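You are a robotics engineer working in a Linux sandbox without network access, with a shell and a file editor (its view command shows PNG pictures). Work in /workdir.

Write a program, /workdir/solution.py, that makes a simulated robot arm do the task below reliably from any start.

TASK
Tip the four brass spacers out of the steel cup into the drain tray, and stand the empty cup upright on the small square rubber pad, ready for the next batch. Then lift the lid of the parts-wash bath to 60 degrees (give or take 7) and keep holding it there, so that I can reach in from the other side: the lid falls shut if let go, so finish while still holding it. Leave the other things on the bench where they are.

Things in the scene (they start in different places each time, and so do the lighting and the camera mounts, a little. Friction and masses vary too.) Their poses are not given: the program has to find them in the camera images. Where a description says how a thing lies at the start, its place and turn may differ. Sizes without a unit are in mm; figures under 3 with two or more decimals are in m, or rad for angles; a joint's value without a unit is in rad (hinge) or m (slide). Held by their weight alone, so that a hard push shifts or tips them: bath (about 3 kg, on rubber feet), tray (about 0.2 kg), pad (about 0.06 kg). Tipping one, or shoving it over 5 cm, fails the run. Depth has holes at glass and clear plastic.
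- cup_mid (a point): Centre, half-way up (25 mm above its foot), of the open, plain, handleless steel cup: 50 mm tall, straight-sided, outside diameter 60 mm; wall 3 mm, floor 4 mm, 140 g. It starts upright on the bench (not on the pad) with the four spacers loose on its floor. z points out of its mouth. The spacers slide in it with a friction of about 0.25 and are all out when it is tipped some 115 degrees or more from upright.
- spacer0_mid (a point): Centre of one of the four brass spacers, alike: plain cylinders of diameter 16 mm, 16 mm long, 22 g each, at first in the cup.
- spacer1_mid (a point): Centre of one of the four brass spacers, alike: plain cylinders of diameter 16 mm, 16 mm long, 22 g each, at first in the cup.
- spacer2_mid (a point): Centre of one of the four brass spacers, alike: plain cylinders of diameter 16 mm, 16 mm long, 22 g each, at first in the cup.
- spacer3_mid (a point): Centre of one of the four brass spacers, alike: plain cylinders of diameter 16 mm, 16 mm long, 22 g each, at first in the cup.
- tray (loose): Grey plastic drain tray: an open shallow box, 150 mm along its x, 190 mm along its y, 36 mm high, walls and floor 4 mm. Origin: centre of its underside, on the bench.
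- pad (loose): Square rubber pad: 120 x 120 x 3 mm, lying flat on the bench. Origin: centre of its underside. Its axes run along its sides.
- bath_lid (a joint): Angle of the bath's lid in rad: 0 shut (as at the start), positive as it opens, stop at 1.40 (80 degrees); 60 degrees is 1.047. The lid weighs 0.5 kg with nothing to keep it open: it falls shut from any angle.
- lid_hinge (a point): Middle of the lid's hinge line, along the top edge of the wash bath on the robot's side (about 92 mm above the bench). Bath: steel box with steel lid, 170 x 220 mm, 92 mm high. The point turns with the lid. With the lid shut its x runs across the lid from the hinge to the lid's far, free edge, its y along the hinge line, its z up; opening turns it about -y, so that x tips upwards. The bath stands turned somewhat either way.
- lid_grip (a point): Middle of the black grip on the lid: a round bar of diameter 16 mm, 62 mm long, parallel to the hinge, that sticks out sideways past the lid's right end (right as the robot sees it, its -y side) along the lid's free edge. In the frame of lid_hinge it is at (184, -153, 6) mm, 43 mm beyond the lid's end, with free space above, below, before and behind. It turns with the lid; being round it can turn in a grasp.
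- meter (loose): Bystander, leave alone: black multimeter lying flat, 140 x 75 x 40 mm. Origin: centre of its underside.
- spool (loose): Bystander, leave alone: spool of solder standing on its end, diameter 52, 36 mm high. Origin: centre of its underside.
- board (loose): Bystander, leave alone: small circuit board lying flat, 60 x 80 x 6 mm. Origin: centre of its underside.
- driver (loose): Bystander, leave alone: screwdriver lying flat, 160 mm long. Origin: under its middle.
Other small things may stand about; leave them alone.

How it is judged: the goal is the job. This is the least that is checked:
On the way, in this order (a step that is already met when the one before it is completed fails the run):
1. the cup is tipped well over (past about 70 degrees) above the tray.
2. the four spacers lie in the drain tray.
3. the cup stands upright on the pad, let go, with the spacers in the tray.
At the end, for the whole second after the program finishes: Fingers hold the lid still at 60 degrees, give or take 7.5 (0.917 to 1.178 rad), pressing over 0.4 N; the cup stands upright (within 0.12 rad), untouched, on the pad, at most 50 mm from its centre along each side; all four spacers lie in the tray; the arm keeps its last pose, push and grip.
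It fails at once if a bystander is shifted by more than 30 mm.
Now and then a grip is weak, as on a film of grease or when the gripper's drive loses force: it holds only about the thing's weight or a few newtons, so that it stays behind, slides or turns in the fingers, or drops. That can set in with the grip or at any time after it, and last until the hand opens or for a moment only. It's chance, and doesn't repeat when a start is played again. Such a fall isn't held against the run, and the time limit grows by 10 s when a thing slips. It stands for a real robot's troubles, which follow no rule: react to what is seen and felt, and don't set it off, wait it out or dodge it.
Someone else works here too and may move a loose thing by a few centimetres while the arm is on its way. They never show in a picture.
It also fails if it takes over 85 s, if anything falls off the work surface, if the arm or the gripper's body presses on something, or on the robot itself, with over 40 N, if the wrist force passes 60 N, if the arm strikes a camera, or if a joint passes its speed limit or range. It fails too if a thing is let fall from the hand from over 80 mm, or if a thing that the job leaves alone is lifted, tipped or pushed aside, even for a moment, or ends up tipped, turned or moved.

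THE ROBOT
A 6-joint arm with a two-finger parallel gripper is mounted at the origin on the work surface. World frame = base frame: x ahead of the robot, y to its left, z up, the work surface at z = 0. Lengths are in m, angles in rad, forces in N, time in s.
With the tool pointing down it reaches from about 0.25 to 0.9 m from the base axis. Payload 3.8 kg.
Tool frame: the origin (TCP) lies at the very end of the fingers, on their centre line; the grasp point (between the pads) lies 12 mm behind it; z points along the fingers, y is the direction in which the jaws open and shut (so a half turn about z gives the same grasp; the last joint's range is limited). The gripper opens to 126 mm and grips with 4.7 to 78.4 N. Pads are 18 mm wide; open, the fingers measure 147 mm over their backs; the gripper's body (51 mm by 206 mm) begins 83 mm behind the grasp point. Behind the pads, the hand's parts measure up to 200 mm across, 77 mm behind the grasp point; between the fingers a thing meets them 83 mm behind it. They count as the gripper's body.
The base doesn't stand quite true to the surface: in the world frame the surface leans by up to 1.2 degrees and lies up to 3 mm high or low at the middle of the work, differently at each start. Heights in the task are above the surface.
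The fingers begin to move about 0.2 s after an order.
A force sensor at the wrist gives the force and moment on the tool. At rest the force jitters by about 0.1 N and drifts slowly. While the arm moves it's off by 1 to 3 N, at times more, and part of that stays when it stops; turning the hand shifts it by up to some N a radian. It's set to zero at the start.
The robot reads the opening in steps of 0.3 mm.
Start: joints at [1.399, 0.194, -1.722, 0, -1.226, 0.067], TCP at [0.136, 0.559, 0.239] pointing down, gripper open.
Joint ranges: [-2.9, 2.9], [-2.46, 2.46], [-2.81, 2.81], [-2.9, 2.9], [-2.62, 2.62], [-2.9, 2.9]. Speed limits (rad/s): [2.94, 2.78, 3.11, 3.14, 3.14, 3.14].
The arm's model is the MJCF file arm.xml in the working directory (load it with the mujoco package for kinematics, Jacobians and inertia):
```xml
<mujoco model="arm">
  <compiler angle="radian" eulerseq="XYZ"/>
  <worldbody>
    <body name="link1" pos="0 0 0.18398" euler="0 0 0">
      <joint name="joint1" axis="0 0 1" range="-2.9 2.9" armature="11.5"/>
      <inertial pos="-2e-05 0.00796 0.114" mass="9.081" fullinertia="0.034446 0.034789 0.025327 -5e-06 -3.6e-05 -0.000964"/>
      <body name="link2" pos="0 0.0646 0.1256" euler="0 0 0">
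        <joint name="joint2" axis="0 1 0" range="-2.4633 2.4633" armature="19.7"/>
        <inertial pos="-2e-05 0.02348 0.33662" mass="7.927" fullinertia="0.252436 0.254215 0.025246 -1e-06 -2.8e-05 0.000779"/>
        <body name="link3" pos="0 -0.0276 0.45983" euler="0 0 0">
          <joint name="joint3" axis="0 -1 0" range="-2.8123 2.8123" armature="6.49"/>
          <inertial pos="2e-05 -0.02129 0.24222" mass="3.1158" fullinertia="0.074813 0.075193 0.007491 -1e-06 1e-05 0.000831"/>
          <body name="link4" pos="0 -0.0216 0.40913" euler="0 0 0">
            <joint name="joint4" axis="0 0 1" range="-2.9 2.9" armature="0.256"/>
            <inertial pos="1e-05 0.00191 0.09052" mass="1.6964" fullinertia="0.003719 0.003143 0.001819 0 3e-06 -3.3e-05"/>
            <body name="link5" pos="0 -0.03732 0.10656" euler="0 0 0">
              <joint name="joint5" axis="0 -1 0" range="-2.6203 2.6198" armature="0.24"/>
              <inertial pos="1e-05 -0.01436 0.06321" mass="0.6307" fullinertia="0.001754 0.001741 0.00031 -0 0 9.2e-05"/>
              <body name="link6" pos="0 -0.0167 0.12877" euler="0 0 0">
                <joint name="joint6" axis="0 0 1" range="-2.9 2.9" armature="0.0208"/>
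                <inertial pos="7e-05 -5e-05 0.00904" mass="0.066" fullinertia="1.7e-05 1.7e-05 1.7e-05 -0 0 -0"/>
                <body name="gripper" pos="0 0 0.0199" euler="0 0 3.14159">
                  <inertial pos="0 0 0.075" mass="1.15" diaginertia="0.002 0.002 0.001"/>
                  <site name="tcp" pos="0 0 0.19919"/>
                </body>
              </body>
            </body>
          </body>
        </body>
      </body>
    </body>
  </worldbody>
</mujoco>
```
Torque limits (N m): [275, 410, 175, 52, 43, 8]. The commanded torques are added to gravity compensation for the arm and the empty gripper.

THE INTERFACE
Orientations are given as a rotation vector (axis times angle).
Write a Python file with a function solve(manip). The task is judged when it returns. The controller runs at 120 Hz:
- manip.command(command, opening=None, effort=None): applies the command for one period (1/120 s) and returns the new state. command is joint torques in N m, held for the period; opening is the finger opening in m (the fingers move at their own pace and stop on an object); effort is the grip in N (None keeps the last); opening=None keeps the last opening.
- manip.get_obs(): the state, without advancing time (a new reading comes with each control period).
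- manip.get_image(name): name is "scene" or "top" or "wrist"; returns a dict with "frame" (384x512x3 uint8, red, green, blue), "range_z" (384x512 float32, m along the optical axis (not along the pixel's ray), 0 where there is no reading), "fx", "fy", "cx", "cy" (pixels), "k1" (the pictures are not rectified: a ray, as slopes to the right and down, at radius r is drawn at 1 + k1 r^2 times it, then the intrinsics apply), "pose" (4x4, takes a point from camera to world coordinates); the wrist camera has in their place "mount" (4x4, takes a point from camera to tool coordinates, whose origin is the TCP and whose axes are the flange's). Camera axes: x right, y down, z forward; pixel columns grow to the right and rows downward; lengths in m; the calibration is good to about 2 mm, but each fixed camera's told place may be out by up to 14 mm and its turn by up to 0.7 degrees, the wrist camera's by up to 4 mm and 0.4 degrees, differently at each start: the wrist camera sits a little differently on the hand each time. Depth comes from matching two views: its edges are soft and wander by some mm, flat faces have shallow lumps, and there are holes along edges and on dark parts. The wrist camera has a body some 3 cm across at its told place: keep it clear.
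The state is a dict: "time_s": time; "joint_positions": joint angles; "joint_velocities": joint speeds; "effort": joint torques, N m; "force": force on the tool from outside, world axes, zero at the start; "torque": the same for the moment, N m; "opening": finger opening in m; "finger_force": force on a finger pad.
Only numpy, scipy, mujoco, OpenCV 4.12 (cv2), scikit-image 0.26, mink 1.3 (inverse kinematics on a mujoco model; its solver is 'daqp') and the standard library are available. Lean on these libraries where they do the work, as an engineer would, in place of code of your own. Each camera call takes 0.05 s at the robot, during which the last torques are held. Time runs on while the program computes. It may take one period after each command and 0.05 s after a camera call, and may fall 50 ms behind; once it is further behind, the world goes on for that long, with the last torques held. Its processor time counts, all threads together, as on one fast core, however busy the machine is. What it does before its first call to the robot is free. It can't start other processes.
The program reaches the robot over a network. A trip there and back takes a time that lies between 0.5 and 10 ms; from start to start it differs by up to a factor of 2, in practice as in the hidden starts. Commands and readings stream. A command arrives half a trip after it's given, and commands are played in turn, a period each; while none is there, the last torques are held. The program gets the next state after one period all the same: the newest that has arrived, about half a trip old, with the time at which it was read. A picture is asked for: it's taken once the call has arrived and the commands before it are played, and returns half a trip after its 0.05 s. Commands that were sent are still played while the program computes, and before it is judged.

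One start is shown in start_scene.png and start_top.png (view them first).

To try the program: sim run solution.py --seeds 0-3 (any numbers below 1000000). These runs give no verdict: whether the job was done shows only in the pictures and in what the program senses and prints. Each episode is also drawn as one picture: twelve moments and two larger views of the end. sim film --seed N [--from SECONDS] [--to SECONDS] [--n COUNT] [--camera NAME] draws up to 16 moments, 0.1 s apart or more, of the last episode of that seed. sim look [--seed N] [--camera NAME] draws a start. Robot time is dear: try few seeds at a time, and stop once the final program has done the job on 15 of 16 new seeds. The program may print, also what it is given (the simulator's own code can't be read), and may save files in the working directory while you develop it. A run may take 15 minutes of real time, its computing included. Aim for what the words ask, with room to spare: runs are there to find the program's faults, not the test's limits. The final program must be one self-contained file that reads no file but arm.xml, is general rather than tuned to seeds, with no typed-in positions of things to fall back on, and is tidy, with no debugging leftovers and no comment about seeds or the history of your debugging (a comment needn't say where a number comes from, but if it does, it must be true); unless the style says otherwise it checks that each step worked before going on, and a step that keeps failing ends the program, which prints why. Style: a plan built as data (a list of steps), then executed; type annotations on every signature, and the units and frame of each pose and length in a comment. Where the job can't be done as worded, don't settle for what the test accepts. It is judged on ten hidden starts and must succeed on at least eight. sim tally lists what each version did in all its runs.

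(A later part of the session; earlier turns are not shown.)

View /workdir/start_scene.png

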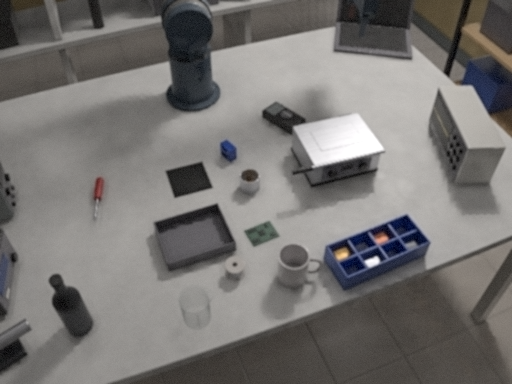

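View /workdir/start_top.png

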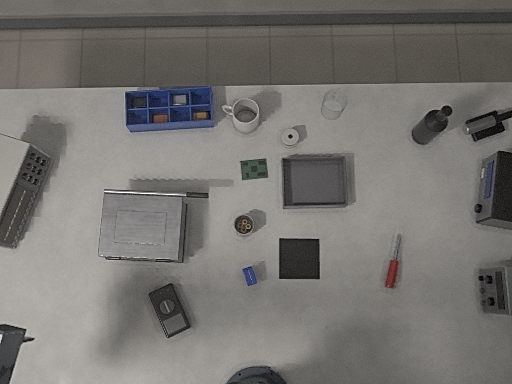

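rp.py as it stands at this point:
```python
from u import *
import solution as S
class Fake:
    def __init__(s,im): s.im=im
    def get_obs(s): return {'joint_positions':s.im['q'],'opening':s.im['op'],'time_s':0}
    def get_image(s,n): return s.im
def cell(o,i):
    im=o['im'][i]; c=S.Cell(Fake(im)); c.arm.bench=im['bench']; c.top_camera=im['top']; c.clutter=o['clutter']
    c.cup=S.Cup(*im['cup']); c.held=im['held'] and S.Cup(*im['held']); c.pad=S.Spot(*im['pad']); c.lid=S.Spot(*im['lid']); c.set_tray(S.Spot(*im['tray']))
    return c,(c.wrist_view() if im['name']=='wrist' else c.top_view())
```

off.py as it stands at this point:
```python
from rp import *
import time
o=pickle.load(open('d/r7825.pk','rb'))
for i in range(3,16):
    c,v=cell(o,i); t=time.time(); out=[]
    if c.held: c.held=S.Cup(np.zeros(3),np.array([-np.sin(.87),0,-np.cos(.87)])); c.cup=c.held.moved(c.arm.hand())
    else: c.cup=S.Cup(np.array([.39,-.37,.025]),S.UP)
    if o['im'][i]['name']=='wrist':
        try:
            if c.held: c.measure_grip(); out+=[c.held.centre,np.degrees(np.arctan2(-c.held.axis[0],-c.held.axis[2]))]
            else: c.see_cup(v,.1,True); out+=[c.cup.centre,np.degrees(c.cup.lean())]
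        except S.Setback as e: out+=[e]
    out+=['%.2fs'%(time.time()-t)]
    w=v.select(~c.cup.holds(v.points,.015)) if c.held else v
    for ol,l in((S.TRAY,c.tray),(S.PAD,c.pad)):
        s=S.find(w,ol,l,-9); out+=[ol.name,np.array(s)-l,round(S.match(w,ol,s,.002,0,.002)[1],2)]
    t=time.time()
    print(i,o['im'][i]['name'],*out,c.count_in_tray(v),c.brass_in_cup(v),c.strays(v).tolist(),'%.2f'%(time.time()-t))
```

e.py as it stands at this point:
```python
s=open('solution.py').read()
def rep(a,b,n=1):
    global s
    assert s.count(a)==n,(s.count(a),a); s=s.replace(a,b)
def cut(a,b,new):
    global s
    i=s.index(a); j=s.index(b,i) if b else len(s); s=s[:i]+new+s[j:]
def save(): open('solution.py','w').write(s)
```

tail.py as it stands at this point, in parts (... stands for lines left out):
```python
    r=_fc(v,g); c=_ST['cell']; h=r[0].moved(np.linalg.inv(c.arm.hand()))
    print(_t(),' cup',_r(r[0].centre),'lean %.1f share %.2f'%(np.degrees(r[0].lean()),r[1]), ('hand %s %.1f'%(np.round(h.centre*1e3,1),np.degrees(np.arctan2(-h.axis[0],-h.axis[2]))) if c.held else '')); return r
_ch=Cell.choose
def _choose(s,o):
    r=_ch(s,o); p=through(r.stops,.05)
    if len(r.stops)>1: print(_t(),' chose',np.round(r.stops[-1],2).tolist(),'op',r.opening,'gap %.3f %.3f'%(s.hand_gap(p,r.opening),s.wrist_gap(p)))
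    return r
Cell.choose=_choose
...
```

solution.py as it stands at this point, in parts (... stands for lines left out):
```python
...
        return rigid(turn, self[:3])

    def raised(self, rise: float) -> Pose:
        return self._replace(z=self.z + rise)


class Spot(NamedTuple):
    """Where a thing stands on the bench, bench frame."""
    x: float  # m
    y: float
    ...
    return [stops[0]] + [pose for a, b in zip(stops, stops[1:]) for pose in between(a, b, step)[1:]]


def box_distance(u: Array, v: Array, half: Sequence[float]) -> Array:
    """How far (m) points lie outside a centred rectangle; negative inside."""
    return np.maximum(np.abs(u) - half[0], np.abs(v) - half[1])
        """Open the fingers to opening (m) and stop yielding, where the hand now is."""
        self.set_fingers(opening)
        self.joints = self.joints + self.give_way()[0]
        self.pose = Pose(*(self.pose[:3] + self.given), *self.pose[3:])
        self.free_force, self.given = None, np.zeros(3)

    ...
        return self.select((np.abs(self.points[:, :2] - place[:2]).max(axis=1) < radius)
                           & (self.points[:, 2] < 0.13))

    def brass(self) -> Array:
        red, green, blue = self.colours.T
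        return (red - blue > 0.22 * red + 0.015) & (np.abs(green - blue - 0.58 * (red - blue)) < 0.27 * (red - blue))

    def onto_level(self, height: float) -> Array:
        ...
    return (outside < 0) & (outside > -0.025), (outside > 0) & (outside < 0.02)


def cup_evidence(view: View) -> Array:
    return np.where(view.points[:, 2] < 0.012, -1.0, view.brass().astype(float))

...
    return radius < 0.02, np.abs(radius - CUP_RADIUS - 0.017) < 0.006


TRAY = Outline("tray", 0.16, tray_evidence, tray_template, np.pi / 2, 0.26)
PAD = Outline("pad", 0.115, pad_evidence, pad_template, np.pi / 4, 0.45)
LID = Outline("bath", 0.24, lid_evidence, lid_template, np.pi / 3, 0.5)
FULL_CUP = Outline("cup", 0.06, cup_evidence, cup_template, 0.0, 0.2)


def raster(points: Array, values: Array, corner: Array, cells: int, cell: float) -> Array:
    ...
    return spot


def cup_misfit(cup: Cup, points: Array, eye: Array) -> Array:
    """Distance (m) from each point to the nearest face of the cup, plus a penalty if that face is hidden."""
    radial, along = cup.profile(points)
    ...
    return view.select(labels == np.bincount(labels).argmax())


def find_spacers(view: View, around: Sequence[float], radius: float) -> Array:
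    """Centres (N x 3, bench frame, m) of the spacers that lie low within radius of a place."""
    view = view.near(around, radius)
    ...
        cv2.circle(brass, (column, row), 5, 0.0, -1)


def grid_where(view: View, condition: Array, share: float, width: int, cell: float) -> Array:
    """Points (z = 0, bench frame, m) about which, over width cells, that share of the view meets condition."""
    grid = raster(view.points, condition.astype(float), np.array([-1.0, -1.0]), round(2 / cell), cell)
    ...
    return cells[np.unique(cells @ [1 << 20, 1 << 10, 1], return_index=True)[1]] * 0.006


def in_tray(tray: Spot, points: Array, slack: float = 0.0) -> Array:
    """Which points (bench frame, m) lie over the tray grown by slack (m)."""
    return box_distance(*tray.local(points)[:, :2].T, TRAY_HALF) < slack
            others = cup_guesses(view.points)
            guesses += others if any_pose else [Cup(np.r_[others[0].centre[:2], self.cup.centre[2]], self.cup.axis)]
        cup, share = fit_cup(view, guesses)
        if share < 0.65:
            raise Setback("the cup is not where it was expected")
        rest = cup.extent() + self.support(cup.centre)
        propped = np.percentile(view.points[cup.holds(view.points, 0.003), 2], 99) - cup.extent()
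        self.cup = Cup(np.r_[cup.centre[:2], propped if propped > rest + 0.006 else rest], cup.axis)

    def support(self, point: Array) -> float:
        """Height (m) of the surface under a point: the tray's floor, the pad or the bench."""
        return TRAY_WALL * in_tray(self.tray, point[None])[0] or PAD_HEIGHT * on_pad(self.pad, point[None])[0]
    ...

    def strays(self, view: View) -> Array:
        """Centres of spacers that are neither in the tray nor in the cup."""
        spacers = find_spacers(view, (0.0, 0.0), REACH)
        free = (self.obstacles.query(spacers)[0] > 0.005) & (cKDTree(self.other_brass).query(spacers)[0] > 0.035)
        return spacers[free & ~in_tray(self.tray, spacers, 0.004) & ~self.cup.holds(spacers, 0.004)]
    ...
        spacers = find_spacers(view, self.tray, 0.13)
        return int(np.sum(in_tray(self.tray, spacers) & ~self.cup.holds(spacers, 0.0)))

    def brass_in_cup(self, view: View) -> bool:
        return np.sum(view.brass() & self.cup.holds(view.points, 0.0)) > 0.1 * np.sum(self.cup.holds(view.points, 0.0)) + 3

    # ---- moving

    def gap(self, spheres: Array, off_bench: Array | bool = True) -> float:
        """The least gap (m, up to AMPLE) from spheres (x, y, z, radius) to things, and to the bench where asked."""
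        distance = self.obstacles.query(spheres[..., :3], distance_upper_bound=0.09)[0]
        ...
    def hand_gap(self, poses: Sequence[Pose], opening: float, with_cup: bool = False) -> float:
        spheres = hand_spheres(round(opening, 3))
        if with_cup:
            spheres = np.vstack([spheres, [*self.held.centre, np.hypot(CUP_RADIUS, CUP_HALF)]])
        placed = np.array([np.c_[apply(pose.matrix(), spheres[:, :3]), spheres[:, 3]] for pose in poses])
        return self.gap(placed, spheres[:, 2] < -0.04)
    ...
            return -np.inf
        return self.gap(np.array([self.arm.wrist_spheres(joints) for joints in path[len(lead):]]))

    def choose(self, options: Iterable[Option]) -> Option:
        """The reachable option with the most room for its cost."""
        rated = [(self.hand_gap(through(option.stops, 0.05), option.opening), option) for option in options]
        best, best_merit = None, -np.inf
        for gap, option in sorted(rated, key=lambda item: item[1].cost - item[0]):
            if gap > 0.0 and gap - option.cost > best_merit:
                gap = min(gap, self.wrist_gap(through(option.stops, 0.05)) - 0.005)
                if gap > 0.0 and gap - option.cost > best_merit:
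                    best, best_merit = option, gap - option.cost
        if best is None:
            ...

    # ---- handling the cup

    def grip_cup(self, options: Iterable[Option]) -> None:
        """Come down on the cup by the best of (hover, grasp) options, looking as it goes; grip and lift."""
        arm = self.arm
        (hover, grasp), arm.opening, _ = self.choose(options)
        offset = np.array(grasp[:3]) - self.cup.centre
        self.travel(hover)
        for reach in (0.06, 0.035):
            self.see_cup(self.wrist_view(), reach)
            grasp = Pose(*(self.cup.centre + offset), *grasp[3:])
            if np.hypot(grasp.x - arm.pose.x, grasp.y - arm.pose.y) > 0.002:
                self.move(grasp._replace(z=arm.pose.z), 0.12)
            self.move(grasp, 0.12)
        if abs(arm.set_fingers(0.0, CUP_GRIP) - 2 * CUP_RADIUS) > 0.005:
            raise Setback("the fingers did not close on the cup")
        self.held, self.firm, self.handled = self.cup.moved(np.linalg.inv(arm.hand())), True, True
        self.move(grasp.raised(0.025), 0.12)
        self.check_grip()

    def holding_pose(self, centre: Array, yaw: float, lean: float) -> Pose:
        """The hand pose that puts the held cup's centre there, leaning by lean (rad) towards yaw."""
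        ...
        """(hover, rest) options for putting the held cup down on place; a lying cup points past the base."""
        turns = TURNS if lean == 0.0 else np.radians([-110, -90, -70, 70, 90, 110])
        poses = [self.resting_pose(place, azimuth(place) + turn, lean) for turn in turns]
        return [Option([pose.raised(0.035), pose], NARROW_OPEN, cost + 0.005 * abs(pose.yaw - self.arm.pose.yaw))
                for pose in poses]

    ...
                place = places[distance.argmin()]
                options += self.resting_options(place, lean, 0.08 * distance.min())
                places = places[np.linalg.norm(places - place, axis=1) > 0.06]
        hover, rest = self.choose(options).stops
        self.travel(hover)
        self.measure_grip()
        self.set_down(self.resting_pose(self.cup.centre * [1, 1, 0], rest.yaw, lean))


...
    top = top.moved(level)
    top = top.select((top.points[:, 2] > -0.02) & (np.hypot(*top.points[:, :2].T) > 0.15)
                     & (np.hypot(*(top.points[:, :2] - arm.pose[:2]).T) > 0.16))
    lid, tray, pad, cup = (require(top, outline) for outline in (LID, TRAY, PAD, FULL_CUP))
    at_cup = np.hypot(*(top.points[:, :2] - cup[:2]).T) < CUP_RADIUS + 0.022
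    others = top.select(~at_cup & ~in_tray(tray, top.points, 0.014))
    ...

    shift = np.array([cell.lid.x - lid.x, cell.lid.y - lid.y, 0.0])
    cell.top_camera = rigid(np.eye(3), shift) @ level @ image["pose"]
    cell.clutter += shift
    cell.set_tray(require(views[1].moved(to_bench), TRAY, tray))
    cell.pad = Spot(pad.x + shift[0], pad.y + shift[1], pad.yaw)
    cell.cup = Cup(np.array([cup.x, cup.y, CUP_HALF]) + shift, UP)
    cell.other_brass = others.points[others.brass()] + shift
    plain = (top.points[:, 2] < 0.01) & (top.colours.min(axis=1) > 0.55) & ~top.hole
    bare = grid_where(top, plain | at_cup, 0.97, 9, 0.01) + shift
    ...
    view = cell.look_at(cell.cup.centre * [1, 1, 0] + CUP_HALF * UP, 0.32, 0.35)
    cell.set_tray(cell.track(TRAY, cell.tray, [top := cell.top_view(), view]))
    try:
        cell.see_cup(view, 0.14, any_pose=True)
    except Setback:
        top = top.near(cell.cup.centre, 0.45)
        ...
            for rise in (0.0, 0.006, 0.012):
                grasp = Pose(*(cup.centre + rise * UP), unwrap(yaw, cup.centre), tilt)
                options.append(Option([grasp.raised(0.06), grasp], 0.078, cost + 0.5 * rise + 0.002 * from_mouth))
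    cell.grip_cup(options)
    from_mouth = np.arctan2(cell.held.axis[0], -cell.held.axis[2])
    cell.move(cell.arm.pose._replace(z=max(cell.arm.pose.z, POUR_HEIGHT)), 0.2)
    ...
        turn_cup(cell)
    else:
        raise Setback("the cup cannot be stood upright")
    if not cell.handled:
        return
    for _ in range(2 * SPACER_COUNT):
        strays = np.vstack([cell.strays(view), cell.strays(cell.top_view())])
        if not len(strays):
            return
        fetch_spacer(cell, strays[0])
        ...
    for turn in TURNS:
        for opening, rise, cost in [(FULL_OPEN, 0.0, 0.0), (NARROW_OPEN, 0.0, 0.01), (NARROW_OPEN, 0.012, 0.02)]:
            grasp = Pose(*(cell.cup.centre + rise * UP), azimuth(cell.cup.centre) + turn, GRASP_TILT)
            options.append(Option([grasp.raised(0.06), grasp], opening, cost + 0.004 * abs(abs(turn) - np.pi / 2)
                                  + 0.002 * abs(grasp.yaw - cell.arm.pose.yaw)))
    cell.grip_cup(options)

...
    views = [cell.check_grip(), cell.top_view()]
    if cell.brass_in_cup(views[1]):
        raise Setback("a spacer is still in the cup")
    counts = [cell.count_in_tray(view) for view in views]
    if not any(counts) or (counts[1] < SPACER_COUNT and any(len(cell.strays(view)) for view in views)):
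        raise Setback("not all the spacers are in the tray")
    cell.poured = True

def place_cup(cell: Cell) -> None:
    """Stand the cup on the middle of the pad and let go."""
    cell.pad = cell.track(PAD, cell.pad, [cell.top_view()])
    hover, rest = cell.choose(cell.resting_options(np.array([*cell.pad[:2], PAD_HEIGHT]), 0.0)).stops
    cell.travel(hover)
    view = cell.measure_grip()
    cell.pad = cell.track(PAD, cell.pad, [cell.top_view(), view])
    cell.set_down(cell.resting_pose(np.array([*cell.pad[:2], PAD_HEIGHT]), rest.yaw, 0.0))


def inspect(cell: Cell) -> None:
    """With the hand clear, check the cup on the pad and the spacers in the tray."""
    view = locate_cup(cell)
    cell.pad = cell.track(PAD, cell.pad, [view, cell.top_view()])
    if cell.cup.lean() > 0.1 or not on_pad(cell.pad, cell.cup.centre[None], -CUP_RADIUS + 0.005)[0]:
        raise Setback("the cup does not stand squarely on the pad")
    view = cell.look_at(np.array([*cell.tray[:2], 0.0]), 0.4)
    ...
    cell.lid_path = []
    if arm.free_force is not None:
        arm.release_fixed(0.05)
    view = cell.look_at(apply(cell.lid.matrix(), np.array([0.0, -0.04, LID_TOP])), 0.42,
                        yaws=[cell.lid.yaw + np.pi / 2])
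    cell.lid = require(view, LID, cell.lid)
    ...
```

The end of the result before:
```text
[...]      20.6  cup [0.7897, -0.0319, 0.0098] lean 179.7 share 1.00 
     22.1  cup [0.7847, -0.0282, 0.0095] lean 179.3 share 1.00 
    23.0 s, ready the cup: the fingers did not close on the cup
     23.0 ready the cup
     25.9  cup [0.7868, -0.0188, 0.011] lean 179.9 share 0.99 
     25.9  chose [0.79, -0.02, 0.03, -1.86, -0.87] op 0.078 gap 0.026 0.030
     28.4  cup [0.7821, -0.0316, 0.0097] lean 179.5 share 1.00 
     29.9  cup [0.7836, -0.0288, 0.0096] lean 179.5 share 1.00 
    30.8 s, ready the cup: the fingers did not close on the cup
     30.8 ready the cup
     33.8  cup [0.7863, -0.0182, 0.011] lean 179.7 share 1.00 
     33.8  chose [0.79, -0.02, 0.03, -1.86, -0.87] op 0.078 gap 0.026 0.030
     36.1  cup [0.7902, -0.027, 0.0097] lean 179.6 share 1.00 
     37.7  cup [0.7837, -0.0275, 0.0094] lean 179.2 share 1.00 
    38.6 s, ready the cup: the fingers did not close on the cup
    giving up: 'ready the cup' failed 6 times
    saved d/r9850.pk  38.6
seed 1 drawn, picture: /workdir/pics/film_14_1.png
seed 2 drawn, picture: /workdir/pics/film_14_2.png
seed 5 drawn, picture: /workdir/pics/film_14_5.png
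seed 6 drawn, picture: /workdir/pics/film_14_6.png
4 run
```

```bash
cd /workdir; cat > off.py <<'E'
from rp import *
import sys
def full(o,i):
    im=o['im'][i]
    T=im['pose'] if i==0 else im['top'] if im['name']=='top' else np.linalg.inv(im['bench'])@fk(im['q'])@im['mount']
    v=S.make_view(im,T,0); f=im['frame'][...,::-1].copy(); g=f.copy(); g[v.brass().reshape(384,512)]=(0,255,0)
    if im['name']=='top': f,g=[cv2.resize(x[90:282,170:426],(512,384),interpolation=0) for x in(f,g)]
    return np.hstack([f,g])
a=pickle.load(open('d/r9850.pk','rb')); b=pickle.load(open('d/r2639.pk','rb'))
k=[i for i,im in enumerate(b['im']) if 19.5<im['t']<19.9]; j=[i for i,im in enumerate(b['im']) if 43<im['t']<44 or 40<im['t']<41]
L=[full(a,0),full(a,3),full(b,k[0]),full(b,k[1]),full(b,j[0]),full(b,j[1])]
cv2.imwrite('m.png',np.vstack([np.hstack(L[i:i+2]) for i in range(0,6,2)]))
E
python off.py
```

View /workdir/m.png

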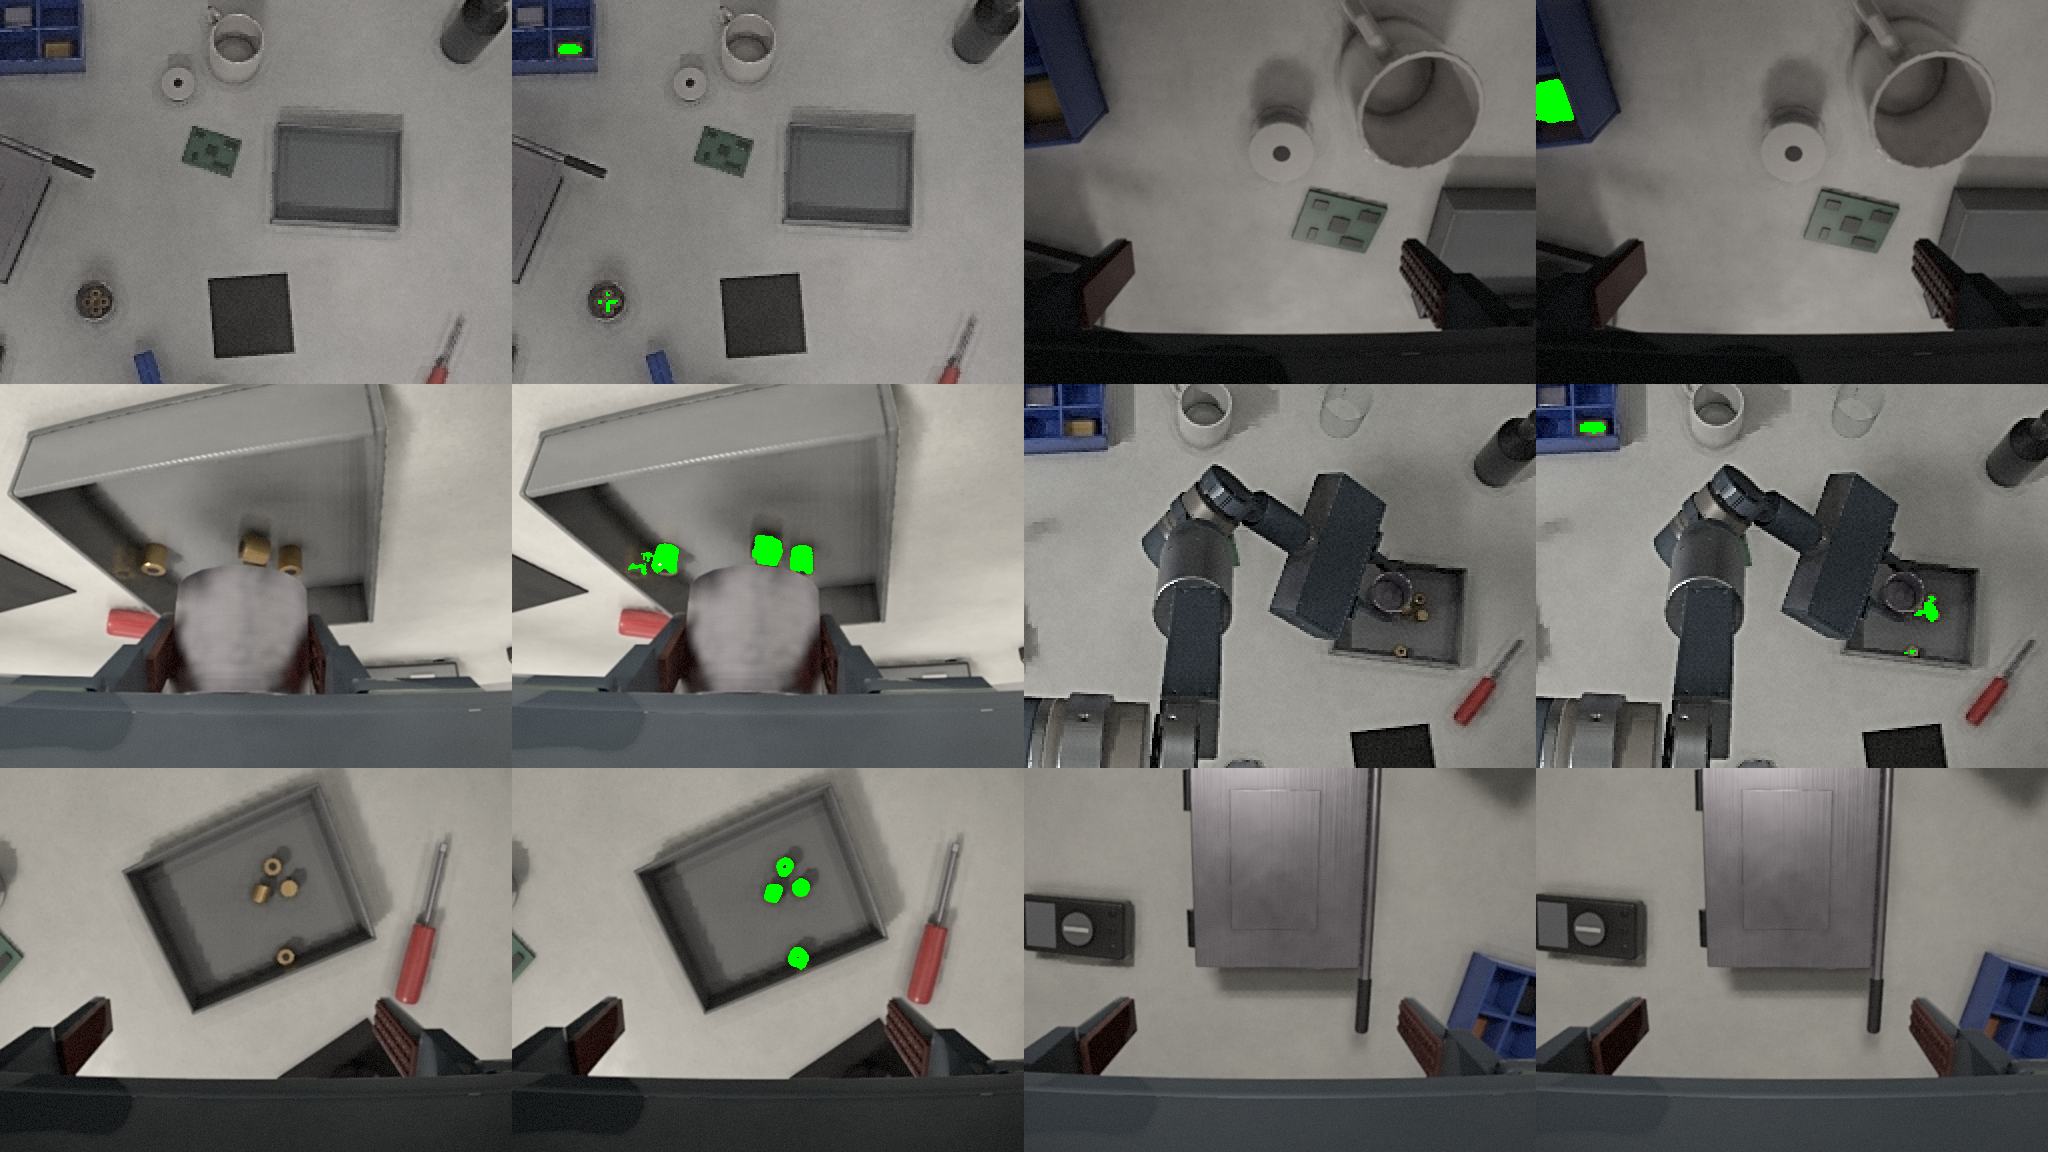

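```bash
cd /workdir; rm pics/look_*; for s in $(seq 6 21); do sim look --seed $s --camera top >/dev/null; done; python - <<'E'
import cv2,glob,numpy as np
out=[]
for f in sorted(glob.glob('pics/look_*'),key=lambda x:int(x[10:-4])):
    I=cv2.imread(f); c=cv2.GaussianBlur(I[...,::-1].astype(np.float32),(3,3),0); c/=np.percentile(c[120:330,100:420].reshape(-1,3),70,axis=0)
    r,g,b=c.transpose(2,0,1); hue=np.abs(g-b-.58*(r-b))<.27*(r-b)
    J=I.copy(); J[hue&(r-b>.12*r+.02)]=(255,0,255); J[hue&(r-b>.22*r+.015)]=(0,255,0)
    out.append(cv2.resize(J[70:340,70:430],None,fx=1.4,fy=1.4,interpolation=0))
cv2.imwrite('m.png',np.vstack([np.hstack(out[i:i+4]) for i in range(0,16,4)]))
E
```

View /workdir/m.png

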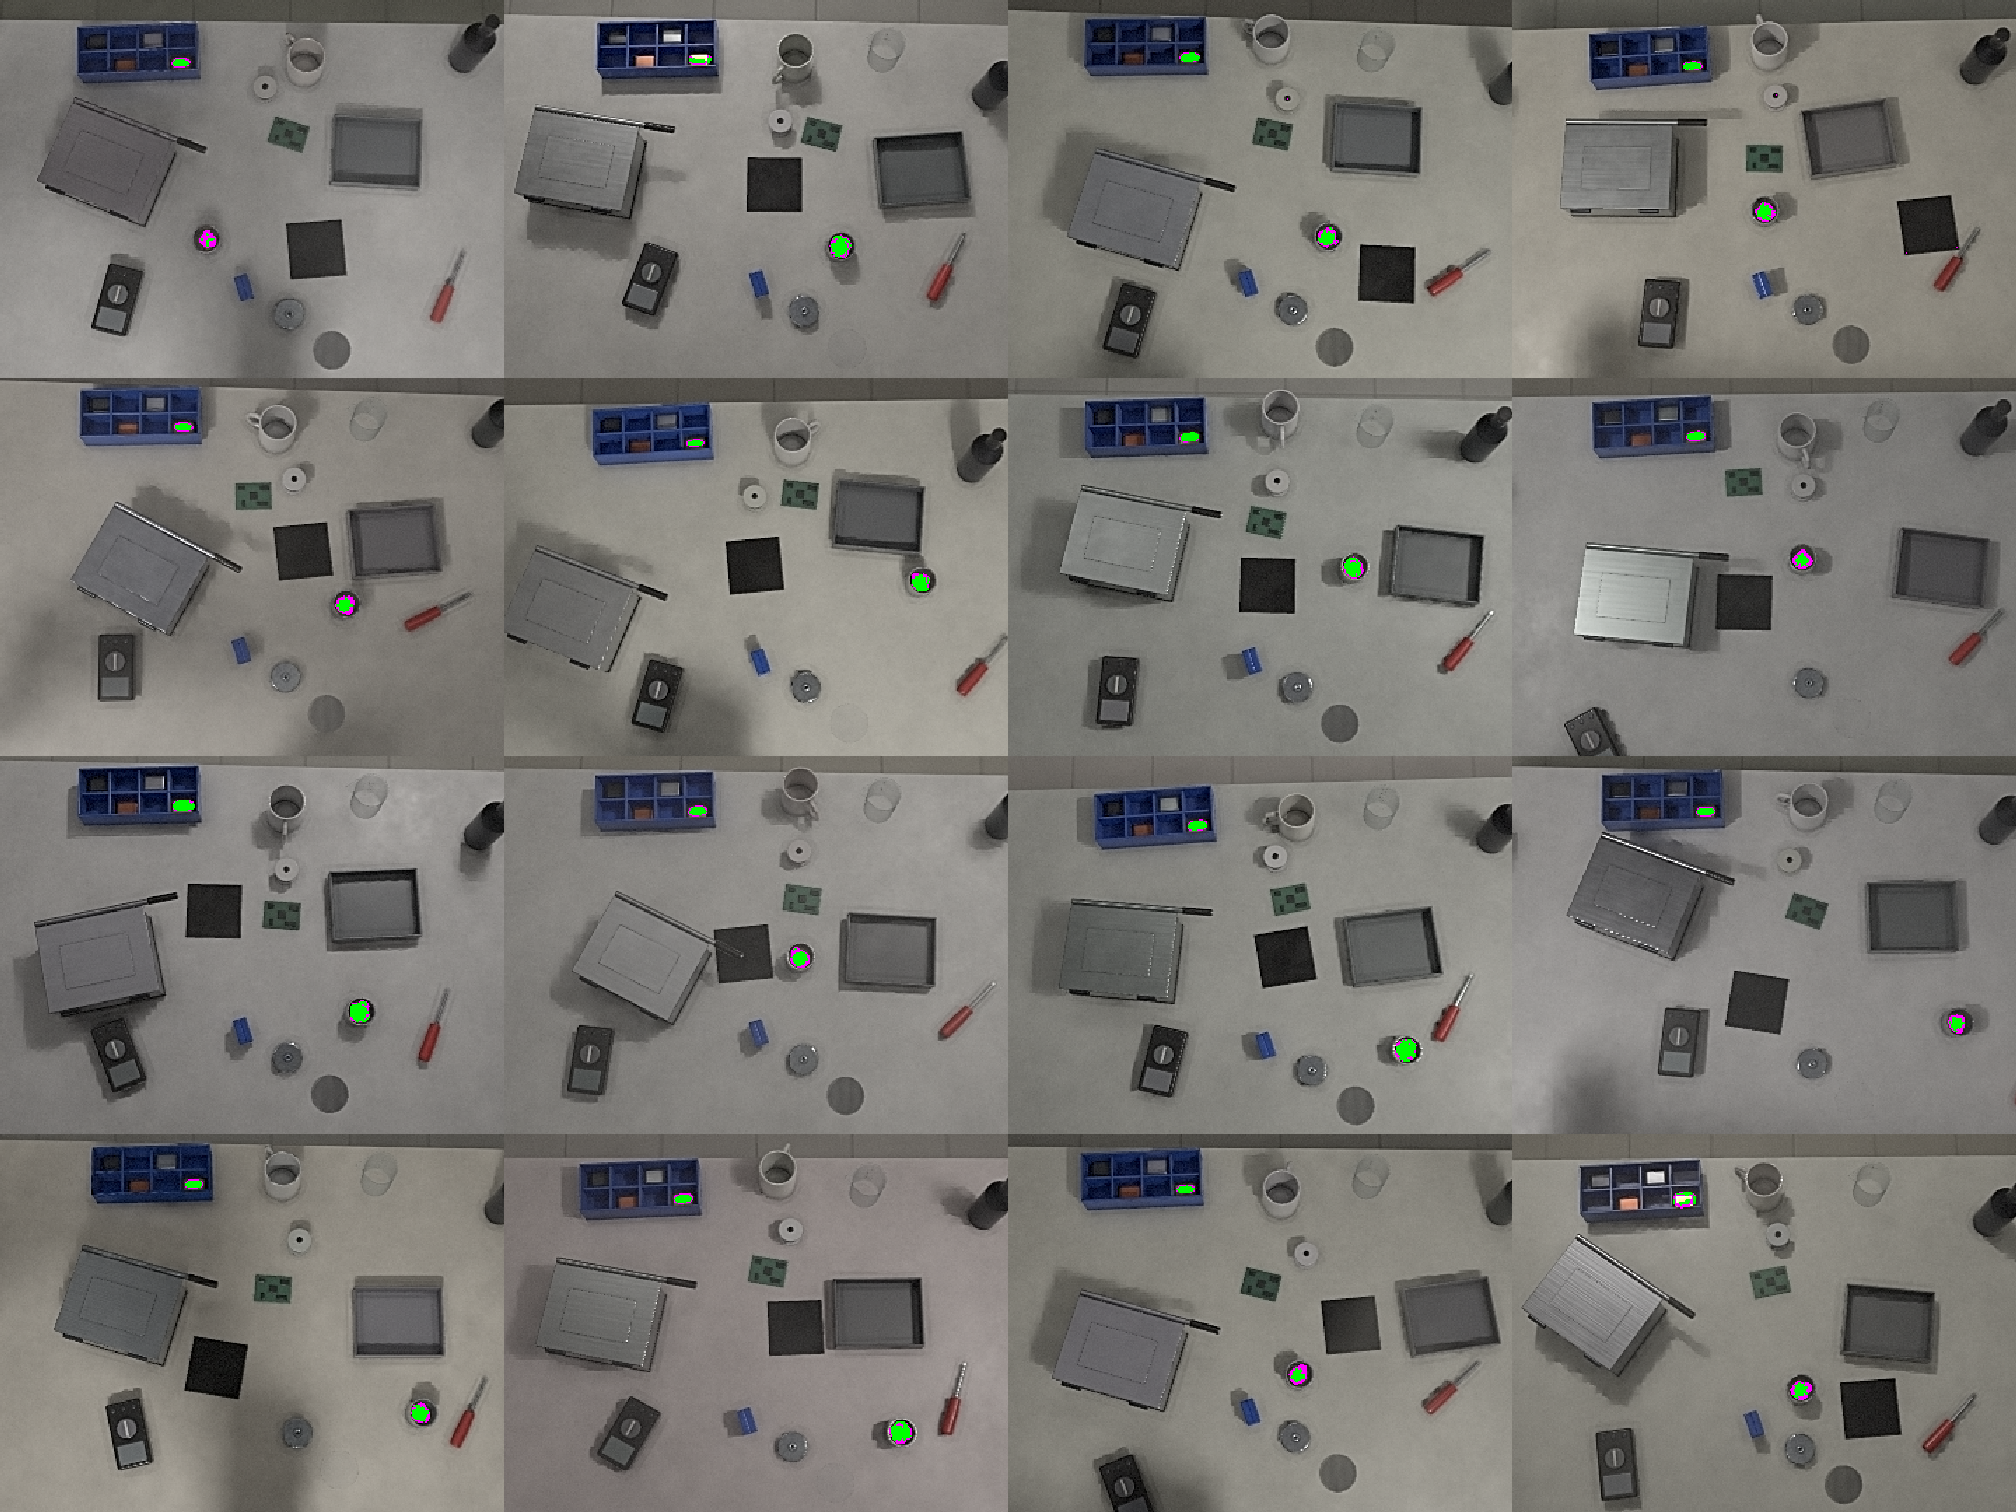

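```bash
cd /workdir; python - <<'E'
from e import *
rep('''    def brass(self) -> Array:
''','''    def brass(self, least: float = 0.2) -> Array:
        """Which points have the hue of brass, with at least that saturation."""
''')
rep("red - blue > 0.22 * red + 0.015","red - blue > least * red + 0.02")
cut("def cup_evidence","TRAY = Outline","")
rep('FULL_CUP = Outline("cup", 0.06, cup_evidence, cup_template, 0.0, 0.2)\n','')
rep("def cup_misfit",'''def find_full_cup(view: View) -> Array:
    """The centre (bench frame, m) of the cup seen from above: a patch of brass with open bench round it."""
    cell, corner = 0.004, np.array([-REACH, -REACH])
    radius = np.hypot(*np.mgrid[-14:15, -14:15]) * cell

    def share(condition: Array, region: Array) -> Array:
        grid = raster(view.points, condition.astype(float), corner, round(2 * REACH / cell), cell)
        return cv2.filter2D(grid, -1, region / region.sum())

    brass = share(view.brass(0.12), radius < 0.022)
    open_bench = share(view.points[:, 2] < 0.01, np.abs(radius - CUP_RADIUS - 0.018) < 0.006)
    _, score, _, (column, row) = cv2.minMaxLoc(np.sqrt(np.maximum(brass, 0)) * open_bench ** 3)
    if score < 0.12:
        raise Setback("the cup is not to be seen")
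    return np.r_[corner + np.array([row, column]) * cell, CUP_HALF]


def cup_misfit''')
rep("lid, tray, pad, cup = (require(top, outline) for outline in (LID, TRAY, PAD, FULL_CUP))","lid, tray, pad = (require(top, outline) for outline in (LID, TRAY, PAD))\n    cup = find_full_cup(top)")
rep("Cup(np.array([cup.x, cup.y, CUP_HALF]) + shift, UP)","Cup(cup + shift, UP)")
rep("    cell.clutter += shift\n","    cell.clutter = with_overhang(cell.clutter + shift, cell.lid)\n")
rep("def in_tray(",'''def with_overhang(points: Array, lid: Spot) -> Array:
    """Obstacle points (bench frame, m) with the lid's bar as it is: clear of the bench."""
    x, y, _ = lid.local(points).T
    at_bar = box_distance(x - BAR[0] / 2, y - BAR[1] + 0.004, (BAR_RADIUS, BAR_HALF - 0.004)) < 0.012
    bar = [(BAR[0] / 2 + BAR_RADIUS * np.cos(angle), BAR[1] + along, HINGE_HEIGHT + BAR[2] + BAR_RADIUS * np.sin(angle))
           for angle in np.arange(8) * np.pi / 4 for along in np.linspace(-BAR_HALF, BAR_HALF + 0.012, 15)]
    return np.vstack([points[~at_bar], apply(lid.matrix(), np.array(bar))])


def in_tray(''')
cut("def find_spacers","def grid_where",'''def find_spacers(view: View, around: Sequence[float], radius: float, least: float = 0.2) -> Array:
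    """Centres (N x 3, bench frame, m) of the spacers within radius of a place that are seen from well above.

    least is the colour saturation from which a point counts as brass.
    """
    view = view.near(around, radius)
    sight = view.eye - view.points
    view = view.select((view.points[:, 2] < 0.035) & (np.hypot(*sight[:, :2].T) < 0.8 * sight[:, 2]))
    cell, level = 0.002, SPACER_RADIUS + TRAY_WALL
    corner = np.array(around[:2]) - radius
    brass = raster(view.onto_level(level), view.brass(least).astype(float), corner, round(2 * radius / cell), cell)
    disc = cv2.getStructuringElement(cv2.MORPH_ELLIPSE, (9, 9)).astype(np.float32)
    centres = []
    while len(centres) < 30:
        _, fill, _, (column, row) = cv2.minMaxLoc(cv2.filter2D(brass, -1, disc / disc.sum()))
        if fill < 0.35:
            break
        centres.append([*(corner + np.array([row, column]) * cell), level])
        cv2.circle(brass, (column, row), 6, 0.0, -1)
    return np.array(centres).reshape(-1, 3)


''')
rep("find_spacers(view, (0.0, 0.0), REACH)","find_spacers(view, (0.0, 0.0), REACH, 0.14)")
rep("others.points[others.brass()]","others.points[others.brass(0.12)]")
cut("    def brass_in_cup","    # ---- moving",'''    def brass_in_cup(self, view: View) -> bool:
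        """Whether the view shows a spacer inside the cup."""
        inside = view.select(self.cup.holds(view.points, -0.001))
        return bool(inside.brass(0.14).sum() > 0.03 * len(inside.points) + 3)

''')
rep("        if share < 0.65:\n            raise Setback(\"the cup is not where it was expected\")\n        rest = cup.extent() + self.support(cup.centre)\n        propped = np.percentile(view.points[cup.holds(view.points, 0.003), 2], 99) - cup.extent()\n",
'''        rest = cup.extent() + self.support(cup.centre)
        if share < 0.75 or cup.centre[2] < rest - 0.012:
            raise Setback("the cup is not where it was expected")
        propped = np.percentile(view.points[cup.holds(view.points, 0.004), 2], 99) - cup.extent()
''')
rep("cell.see_cup(view, 0.14, any_pose=True)","cell.see_cup(view, 0.14, any_pose=cell.handled)")
rep('''    if not cell.handled:
        return
''','''    if not cell.handled:
        if not cell.brass_in_cup(view):
            raise Setback("no spacers are seen in what was taken for the cup")
        return
''')
rep("    counts = [cell.count_in_tray(view) for view in views]\n    if not any(counts) or (counts[1] < SPACER_COUNT and any(len(cell.strays(view)) for view in views)):",
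"    landed = any(np.sum(view.brass() & in_tray(cell.tray, view.points) & (view.points[:, 2] < 0.03)) > 20\n                 for view in views)\n    if not landed or len(cell.strays(views[1])):")
rep("np.array([0.0, -0.04, LID_TOP])), 0.42,","np.array([0.0, -0.005, LID_TOP])), 0.44,")
# approach options
rep("np.vstack([spheres, [*self.held.centre, np.hypot(CUP_RADIUS, CUP_HALF)]])","np.vstack([spheres, [0, 0, 0, np.hypot(CUP_RADIUS, CUP_HALF)]])")
cut("    def choose","        best, best_merit",'''    def choose(self, options: Iterable[Option], with_cup: bool = False) -> Option:
        """The reachable option with the most room for its cost, counting the way down to its first stop."""
        rated = [(min(self.hand_gap(through(option.stops, 0.05), option.opening),
                      self.hand_gap([option.stops[0].raised(rise) for rise in (0.0, 0.04, 0.08)],
                                    option.opening, with_cup)), option) for option in options]
''')
rep("def box_distance",'''def approaches(goal: Pose, rise: float, opening: float, cost: float) -> list[Option]:
    """(hover, goal) options: straight down from rise (m) above, or in from the side under an overhang."""
    side = goal.raised(0.02).shifted(0.075 * heading(goal.yaw) * np.sign(goal.tilt))
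    return [Option([goal.raised(rise), goal], opening, cost), Option([side, goal], opening, cost + 0.012)]


def box_distance''')
rep('''        return self._replace(z=self.z + rise)
''','''        return self._replace(z=self.z + rise)

    def shifted(self, shift: Array) -> Pose:
        return Pose(*(self[:3] + shift), *self[3:])
''')
rep("Pose(*(self.pose[:3] + self.given), *self.pose[3:])","self.pose.shifted(self.given)")
cut("    def grip_cup","        if abs(arm.set_fingers(0.0, CUP",'''    def grip_cup(self, options: Iterable[Option]) -> None:
        """Close in on the cup by the best of (hover, grasp) options, looking as it goes; grip and lift."""
        arm = self.arm
        (hover, grasp), arm.opening, _ = self.choose(options, with_cup=True)
        self.travel(hover)
        self.set_tray(self.track(TRAY, self.tray, [self.top_view()]))
        for reach in (0.06, 0.035):
            before = self.cup.centre
            self.see_cup(self.wrist_view(), reach)
            shift = self.cup.centre - before
            hover, grasp = hover.shifted(shift), grasp.shifted(shift)
            if self.hand_gap(between(hover, grasp), arm.opening) < -0.002:
                raise Setback("the way to the cup is no longer clear")
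            if np.linalg.norm(shift) > 0.003:
                self.move(arm.pose.shifted(shift), 0.15)
            if np.linalg.norm(np.subtract(grasp, arm.pose)) > 0.002:
                self.move(grasp, 0.13)
''')
rep('''        self.move(grasp.raised(0.025), 0.12)
        self.check_grip()
''','''        self.move(grasp.raised(0.02), 0.12)
        self.check_grip()
        self.move(hover._replace(z=arm.pose.z), 0.2)
''')
cut("        return [Option([pose.raised(0.035)","    def park",'''        return [option for pose in poses
                for option in approaches(pose, 0.035, NARROW_OPEN, cost + 0.005 * abs(pose.yaw - self.arm.pose.yaw))]

    def set_down(self, rest: Pose) -> None:
        """Lower the cup to rest until it is felt to stand, let go, and leave the way the hand came."""
        arm = self.arm
        self.firm, entry = False, arm.pose
        self.move(rest._replace(z=min(entry.z, rest.z + 0.008)), 0.12)
        arm.line(rest.raised(-0.008), speed=0.025, force_limit=4.0, stop=lambda: bool(self.grip_fault()))
        self.cup, self.held = self.held.moved(arm.hand()), None
        arm.set_fingers(NARROW_OPEN)
        self.move(arm.pose._replace(x=entry.x, y=entry.y).raised(0.02) if np.hypot(entry.x - rest.x, entry.y - rest.y) > 0.02
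                  else arm.pose.raised(0.07), 0.25)

''')
rep('''        hover, rest = self.choose(options).stops
        self.travel(hover)
        self.measure_grip()
        self.set_down(self.resting_pose(self.cup.centre * [1, 1, 0], rest.yaw, lean))''','''        hover, rest = self.choose(options, with_cup=True).stops
        place = self.held.moved(rest.matrix()).centre * [1, 1, 0]
        self.travel(hover)
        self.measure_grip()
        self.set_down(self.resting_pose(place, rest.yaw, lean))''')
cut("            options.append(Option([grasp.raised(0.06), grasp], opening, cost + 0.004","    cell.grip_cup",'''            cost += 0.004 * abs(abs(turn) - np.pi / 2) + 0.002 * abs(grasp.yaw - cell.arm.pose.yaw)
            options += approaches(grasp, 0.06, opening, cost)
''')
cut("    cell.pad = cell.track(PAD, cell.pad, [cell.top_view()])","def inspect",'''    cell.pad = cell.track(PAD, cell.pad, [cell.top_view()])
    for _ in range(3):
        place = np.array([*cell.pad[:2], PAD_HEIGHT])
        hover, rest = cell.choose(cell.resting_options(place, 0.0), with_cup=True).stops
        cell.travel(hover)
        cell.pad = cell.track(PAD, cell.pad, [cell.measure_grip(), cell.top_view()])
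        if np.linalg.norm(cell.pad[:2] - place[:2]) < 0.014:
            cell.set_down(cell.resting_pose(np.array([*cell.pad[:2], PAD_HEIGHT]), rest.yaw, 0.0))
            return
    raise Setback("the pad does not stay where it is seen")


''')
save()
E
sed -i 's/def _choose(s,o):/def _choose(s,o,**k):/; s/r=_ch(s,o); p/r=_ch(s,o,**k); p/; s/np.round(r.stops\[-1\],2).tolist(),/np.round(r.stops[-1],2).tolist(),"back %.2f"%np.hypot(*np.subtract(r.stops[0],r.stops[-1])[:2]),/' tail.py
cat > off.py <<'E'
from rp import *
import glob
for f in glob.glob('d/*.pk'):
    o=pickle.load(open(f,'rb')); im=o['im'][0]
    top=S.make_view(im,im['pose'],0); top=top.moved(np.linalg.inv(S.fit_surface(top.points))); top=top.select(top.points[:,2]>-.02)
    mm=cv2.minMaxLoc; L=[]
    def spy(a): L.append(a); return mm(a)
    cv2.minMaxLoc=spy; c=S.find_full_cup(top); cv2.minMaxLoc=mm
    a=L[0].copy(); r=mm(a); cv2.circle(a,r[3],15,0,-1); print(f,c,r[1],mm(a)[1])
    if 'r' in f[2:4] and 'r9850' not in f:
        for i,im in enumerate(o['im']):
            if i>2 and (im['name']=='top' or not im['held']):
                c,v=cell(o,i); print('  ',i,im['name'],round(im['t'],1),c.count_in_tray(v),c.brass_in_cup(v),len(c.strays(v)),end=';')
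        print()
E
python off.py
```

```text
d/r9850.pk [0.448 0.088 0.025] 0.7073323130607605 0.12804552912712097
d/r2639.pk [ 0.52  -0.004  0.025] 0.8918761610984802 0.1181599348783493
   3 wrist 6.0 0 True 0;   4 top 6.1 0 True 0;   5 top 6.4 0 True 0;   6 wrist 8.0 0 True 0;   7 wrist 9.1 0 False 0;   9 top 10.4 0 True 4;   11 top 12.9 0 True 1;   13 top 14.5 0 False 1;   16 top 19.7 4 False 1;   18 top 20.7 4 False 0;   20 wrist 26.9 0 False 0;   21 top 27.0 4 False 1;   22 top 27.4 5 False 1;   23 top 27.5 5 False 1;   24 wrist 28.9 0 False 0;   25 wrist 30.5 0 False 0;   27 top 31.8 5 False 1;   29 top 34.5 4 False 1;   30 wrist 38.9 0 False 0;   31 top 38.9 4 False 0;   32 top 39.2 5 False 1;   33 wrist 40.4 4 False 0;   34 wrist 43.2 0 False 0;   35 wrist 49.5 0 False 0;
d/p1.pk [ 0.38  -0.36   0.025] 0.7934187054634094 0.11982927471399307
d/p0.pk [ 0.52  -0.012  0.025] 0.9123309254646301 0.14597955346107483
d/r6563.pk [ 0.52  -0.012  0.025] 0.9123309254646301 0.14597955346107483
   3 wrist 5.2 0 True 0;   4 top 5.2 0 True 0;   5 top 5.5 0 True 0;   6 wrist 7.3 0 True 0;   7 wrist 8.9 0 False 0;   9 top 10.2 0 True 4;   11 top 12.4 0 True 1;   13 top 14.0 0 False 1;   16 top 19.2 4 False 1;   17 top 19.3 4 False 0;   19 top 21.7 4 False 0;   20 wrist 26.0 0 False 0;   21 top 26.1 4 False 1;   22 top 26.4 4 False 1;   23 wrist 27.7 4 False 0;   24 wrist 29.5 1 False 0;   25 wrist 35.9 0 False 0;
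d/r7825.pk [ 0.38  -0.36   0.025] 0.7934187054634094 0.11982927471399307
   3 wrist 5.3 0 True 0;   4 top 5.3 0 True 2;   5 top 5.6 0 True 2;   6 wrist 7.1 0 True 0;   7 wrist 8.3 0 False 0;   9 top 9.6 0 True 3;   11 top 12.0 0 True 2;   13 top 13.7 0 False 2;   16 top 19.1 4 False 2;   17 top 19.2 4 False 2;   19 top 21.5 4 False 2;   20 wrist 25.8 0 False 0;   21 top 25.9 4 False 2;   22 top 26.2 4 False 2;   23 wrist 27.7 4 False 0;   24 wrist 30.0 0 False 0;   25 wrist 36.3 0 False 1;
```

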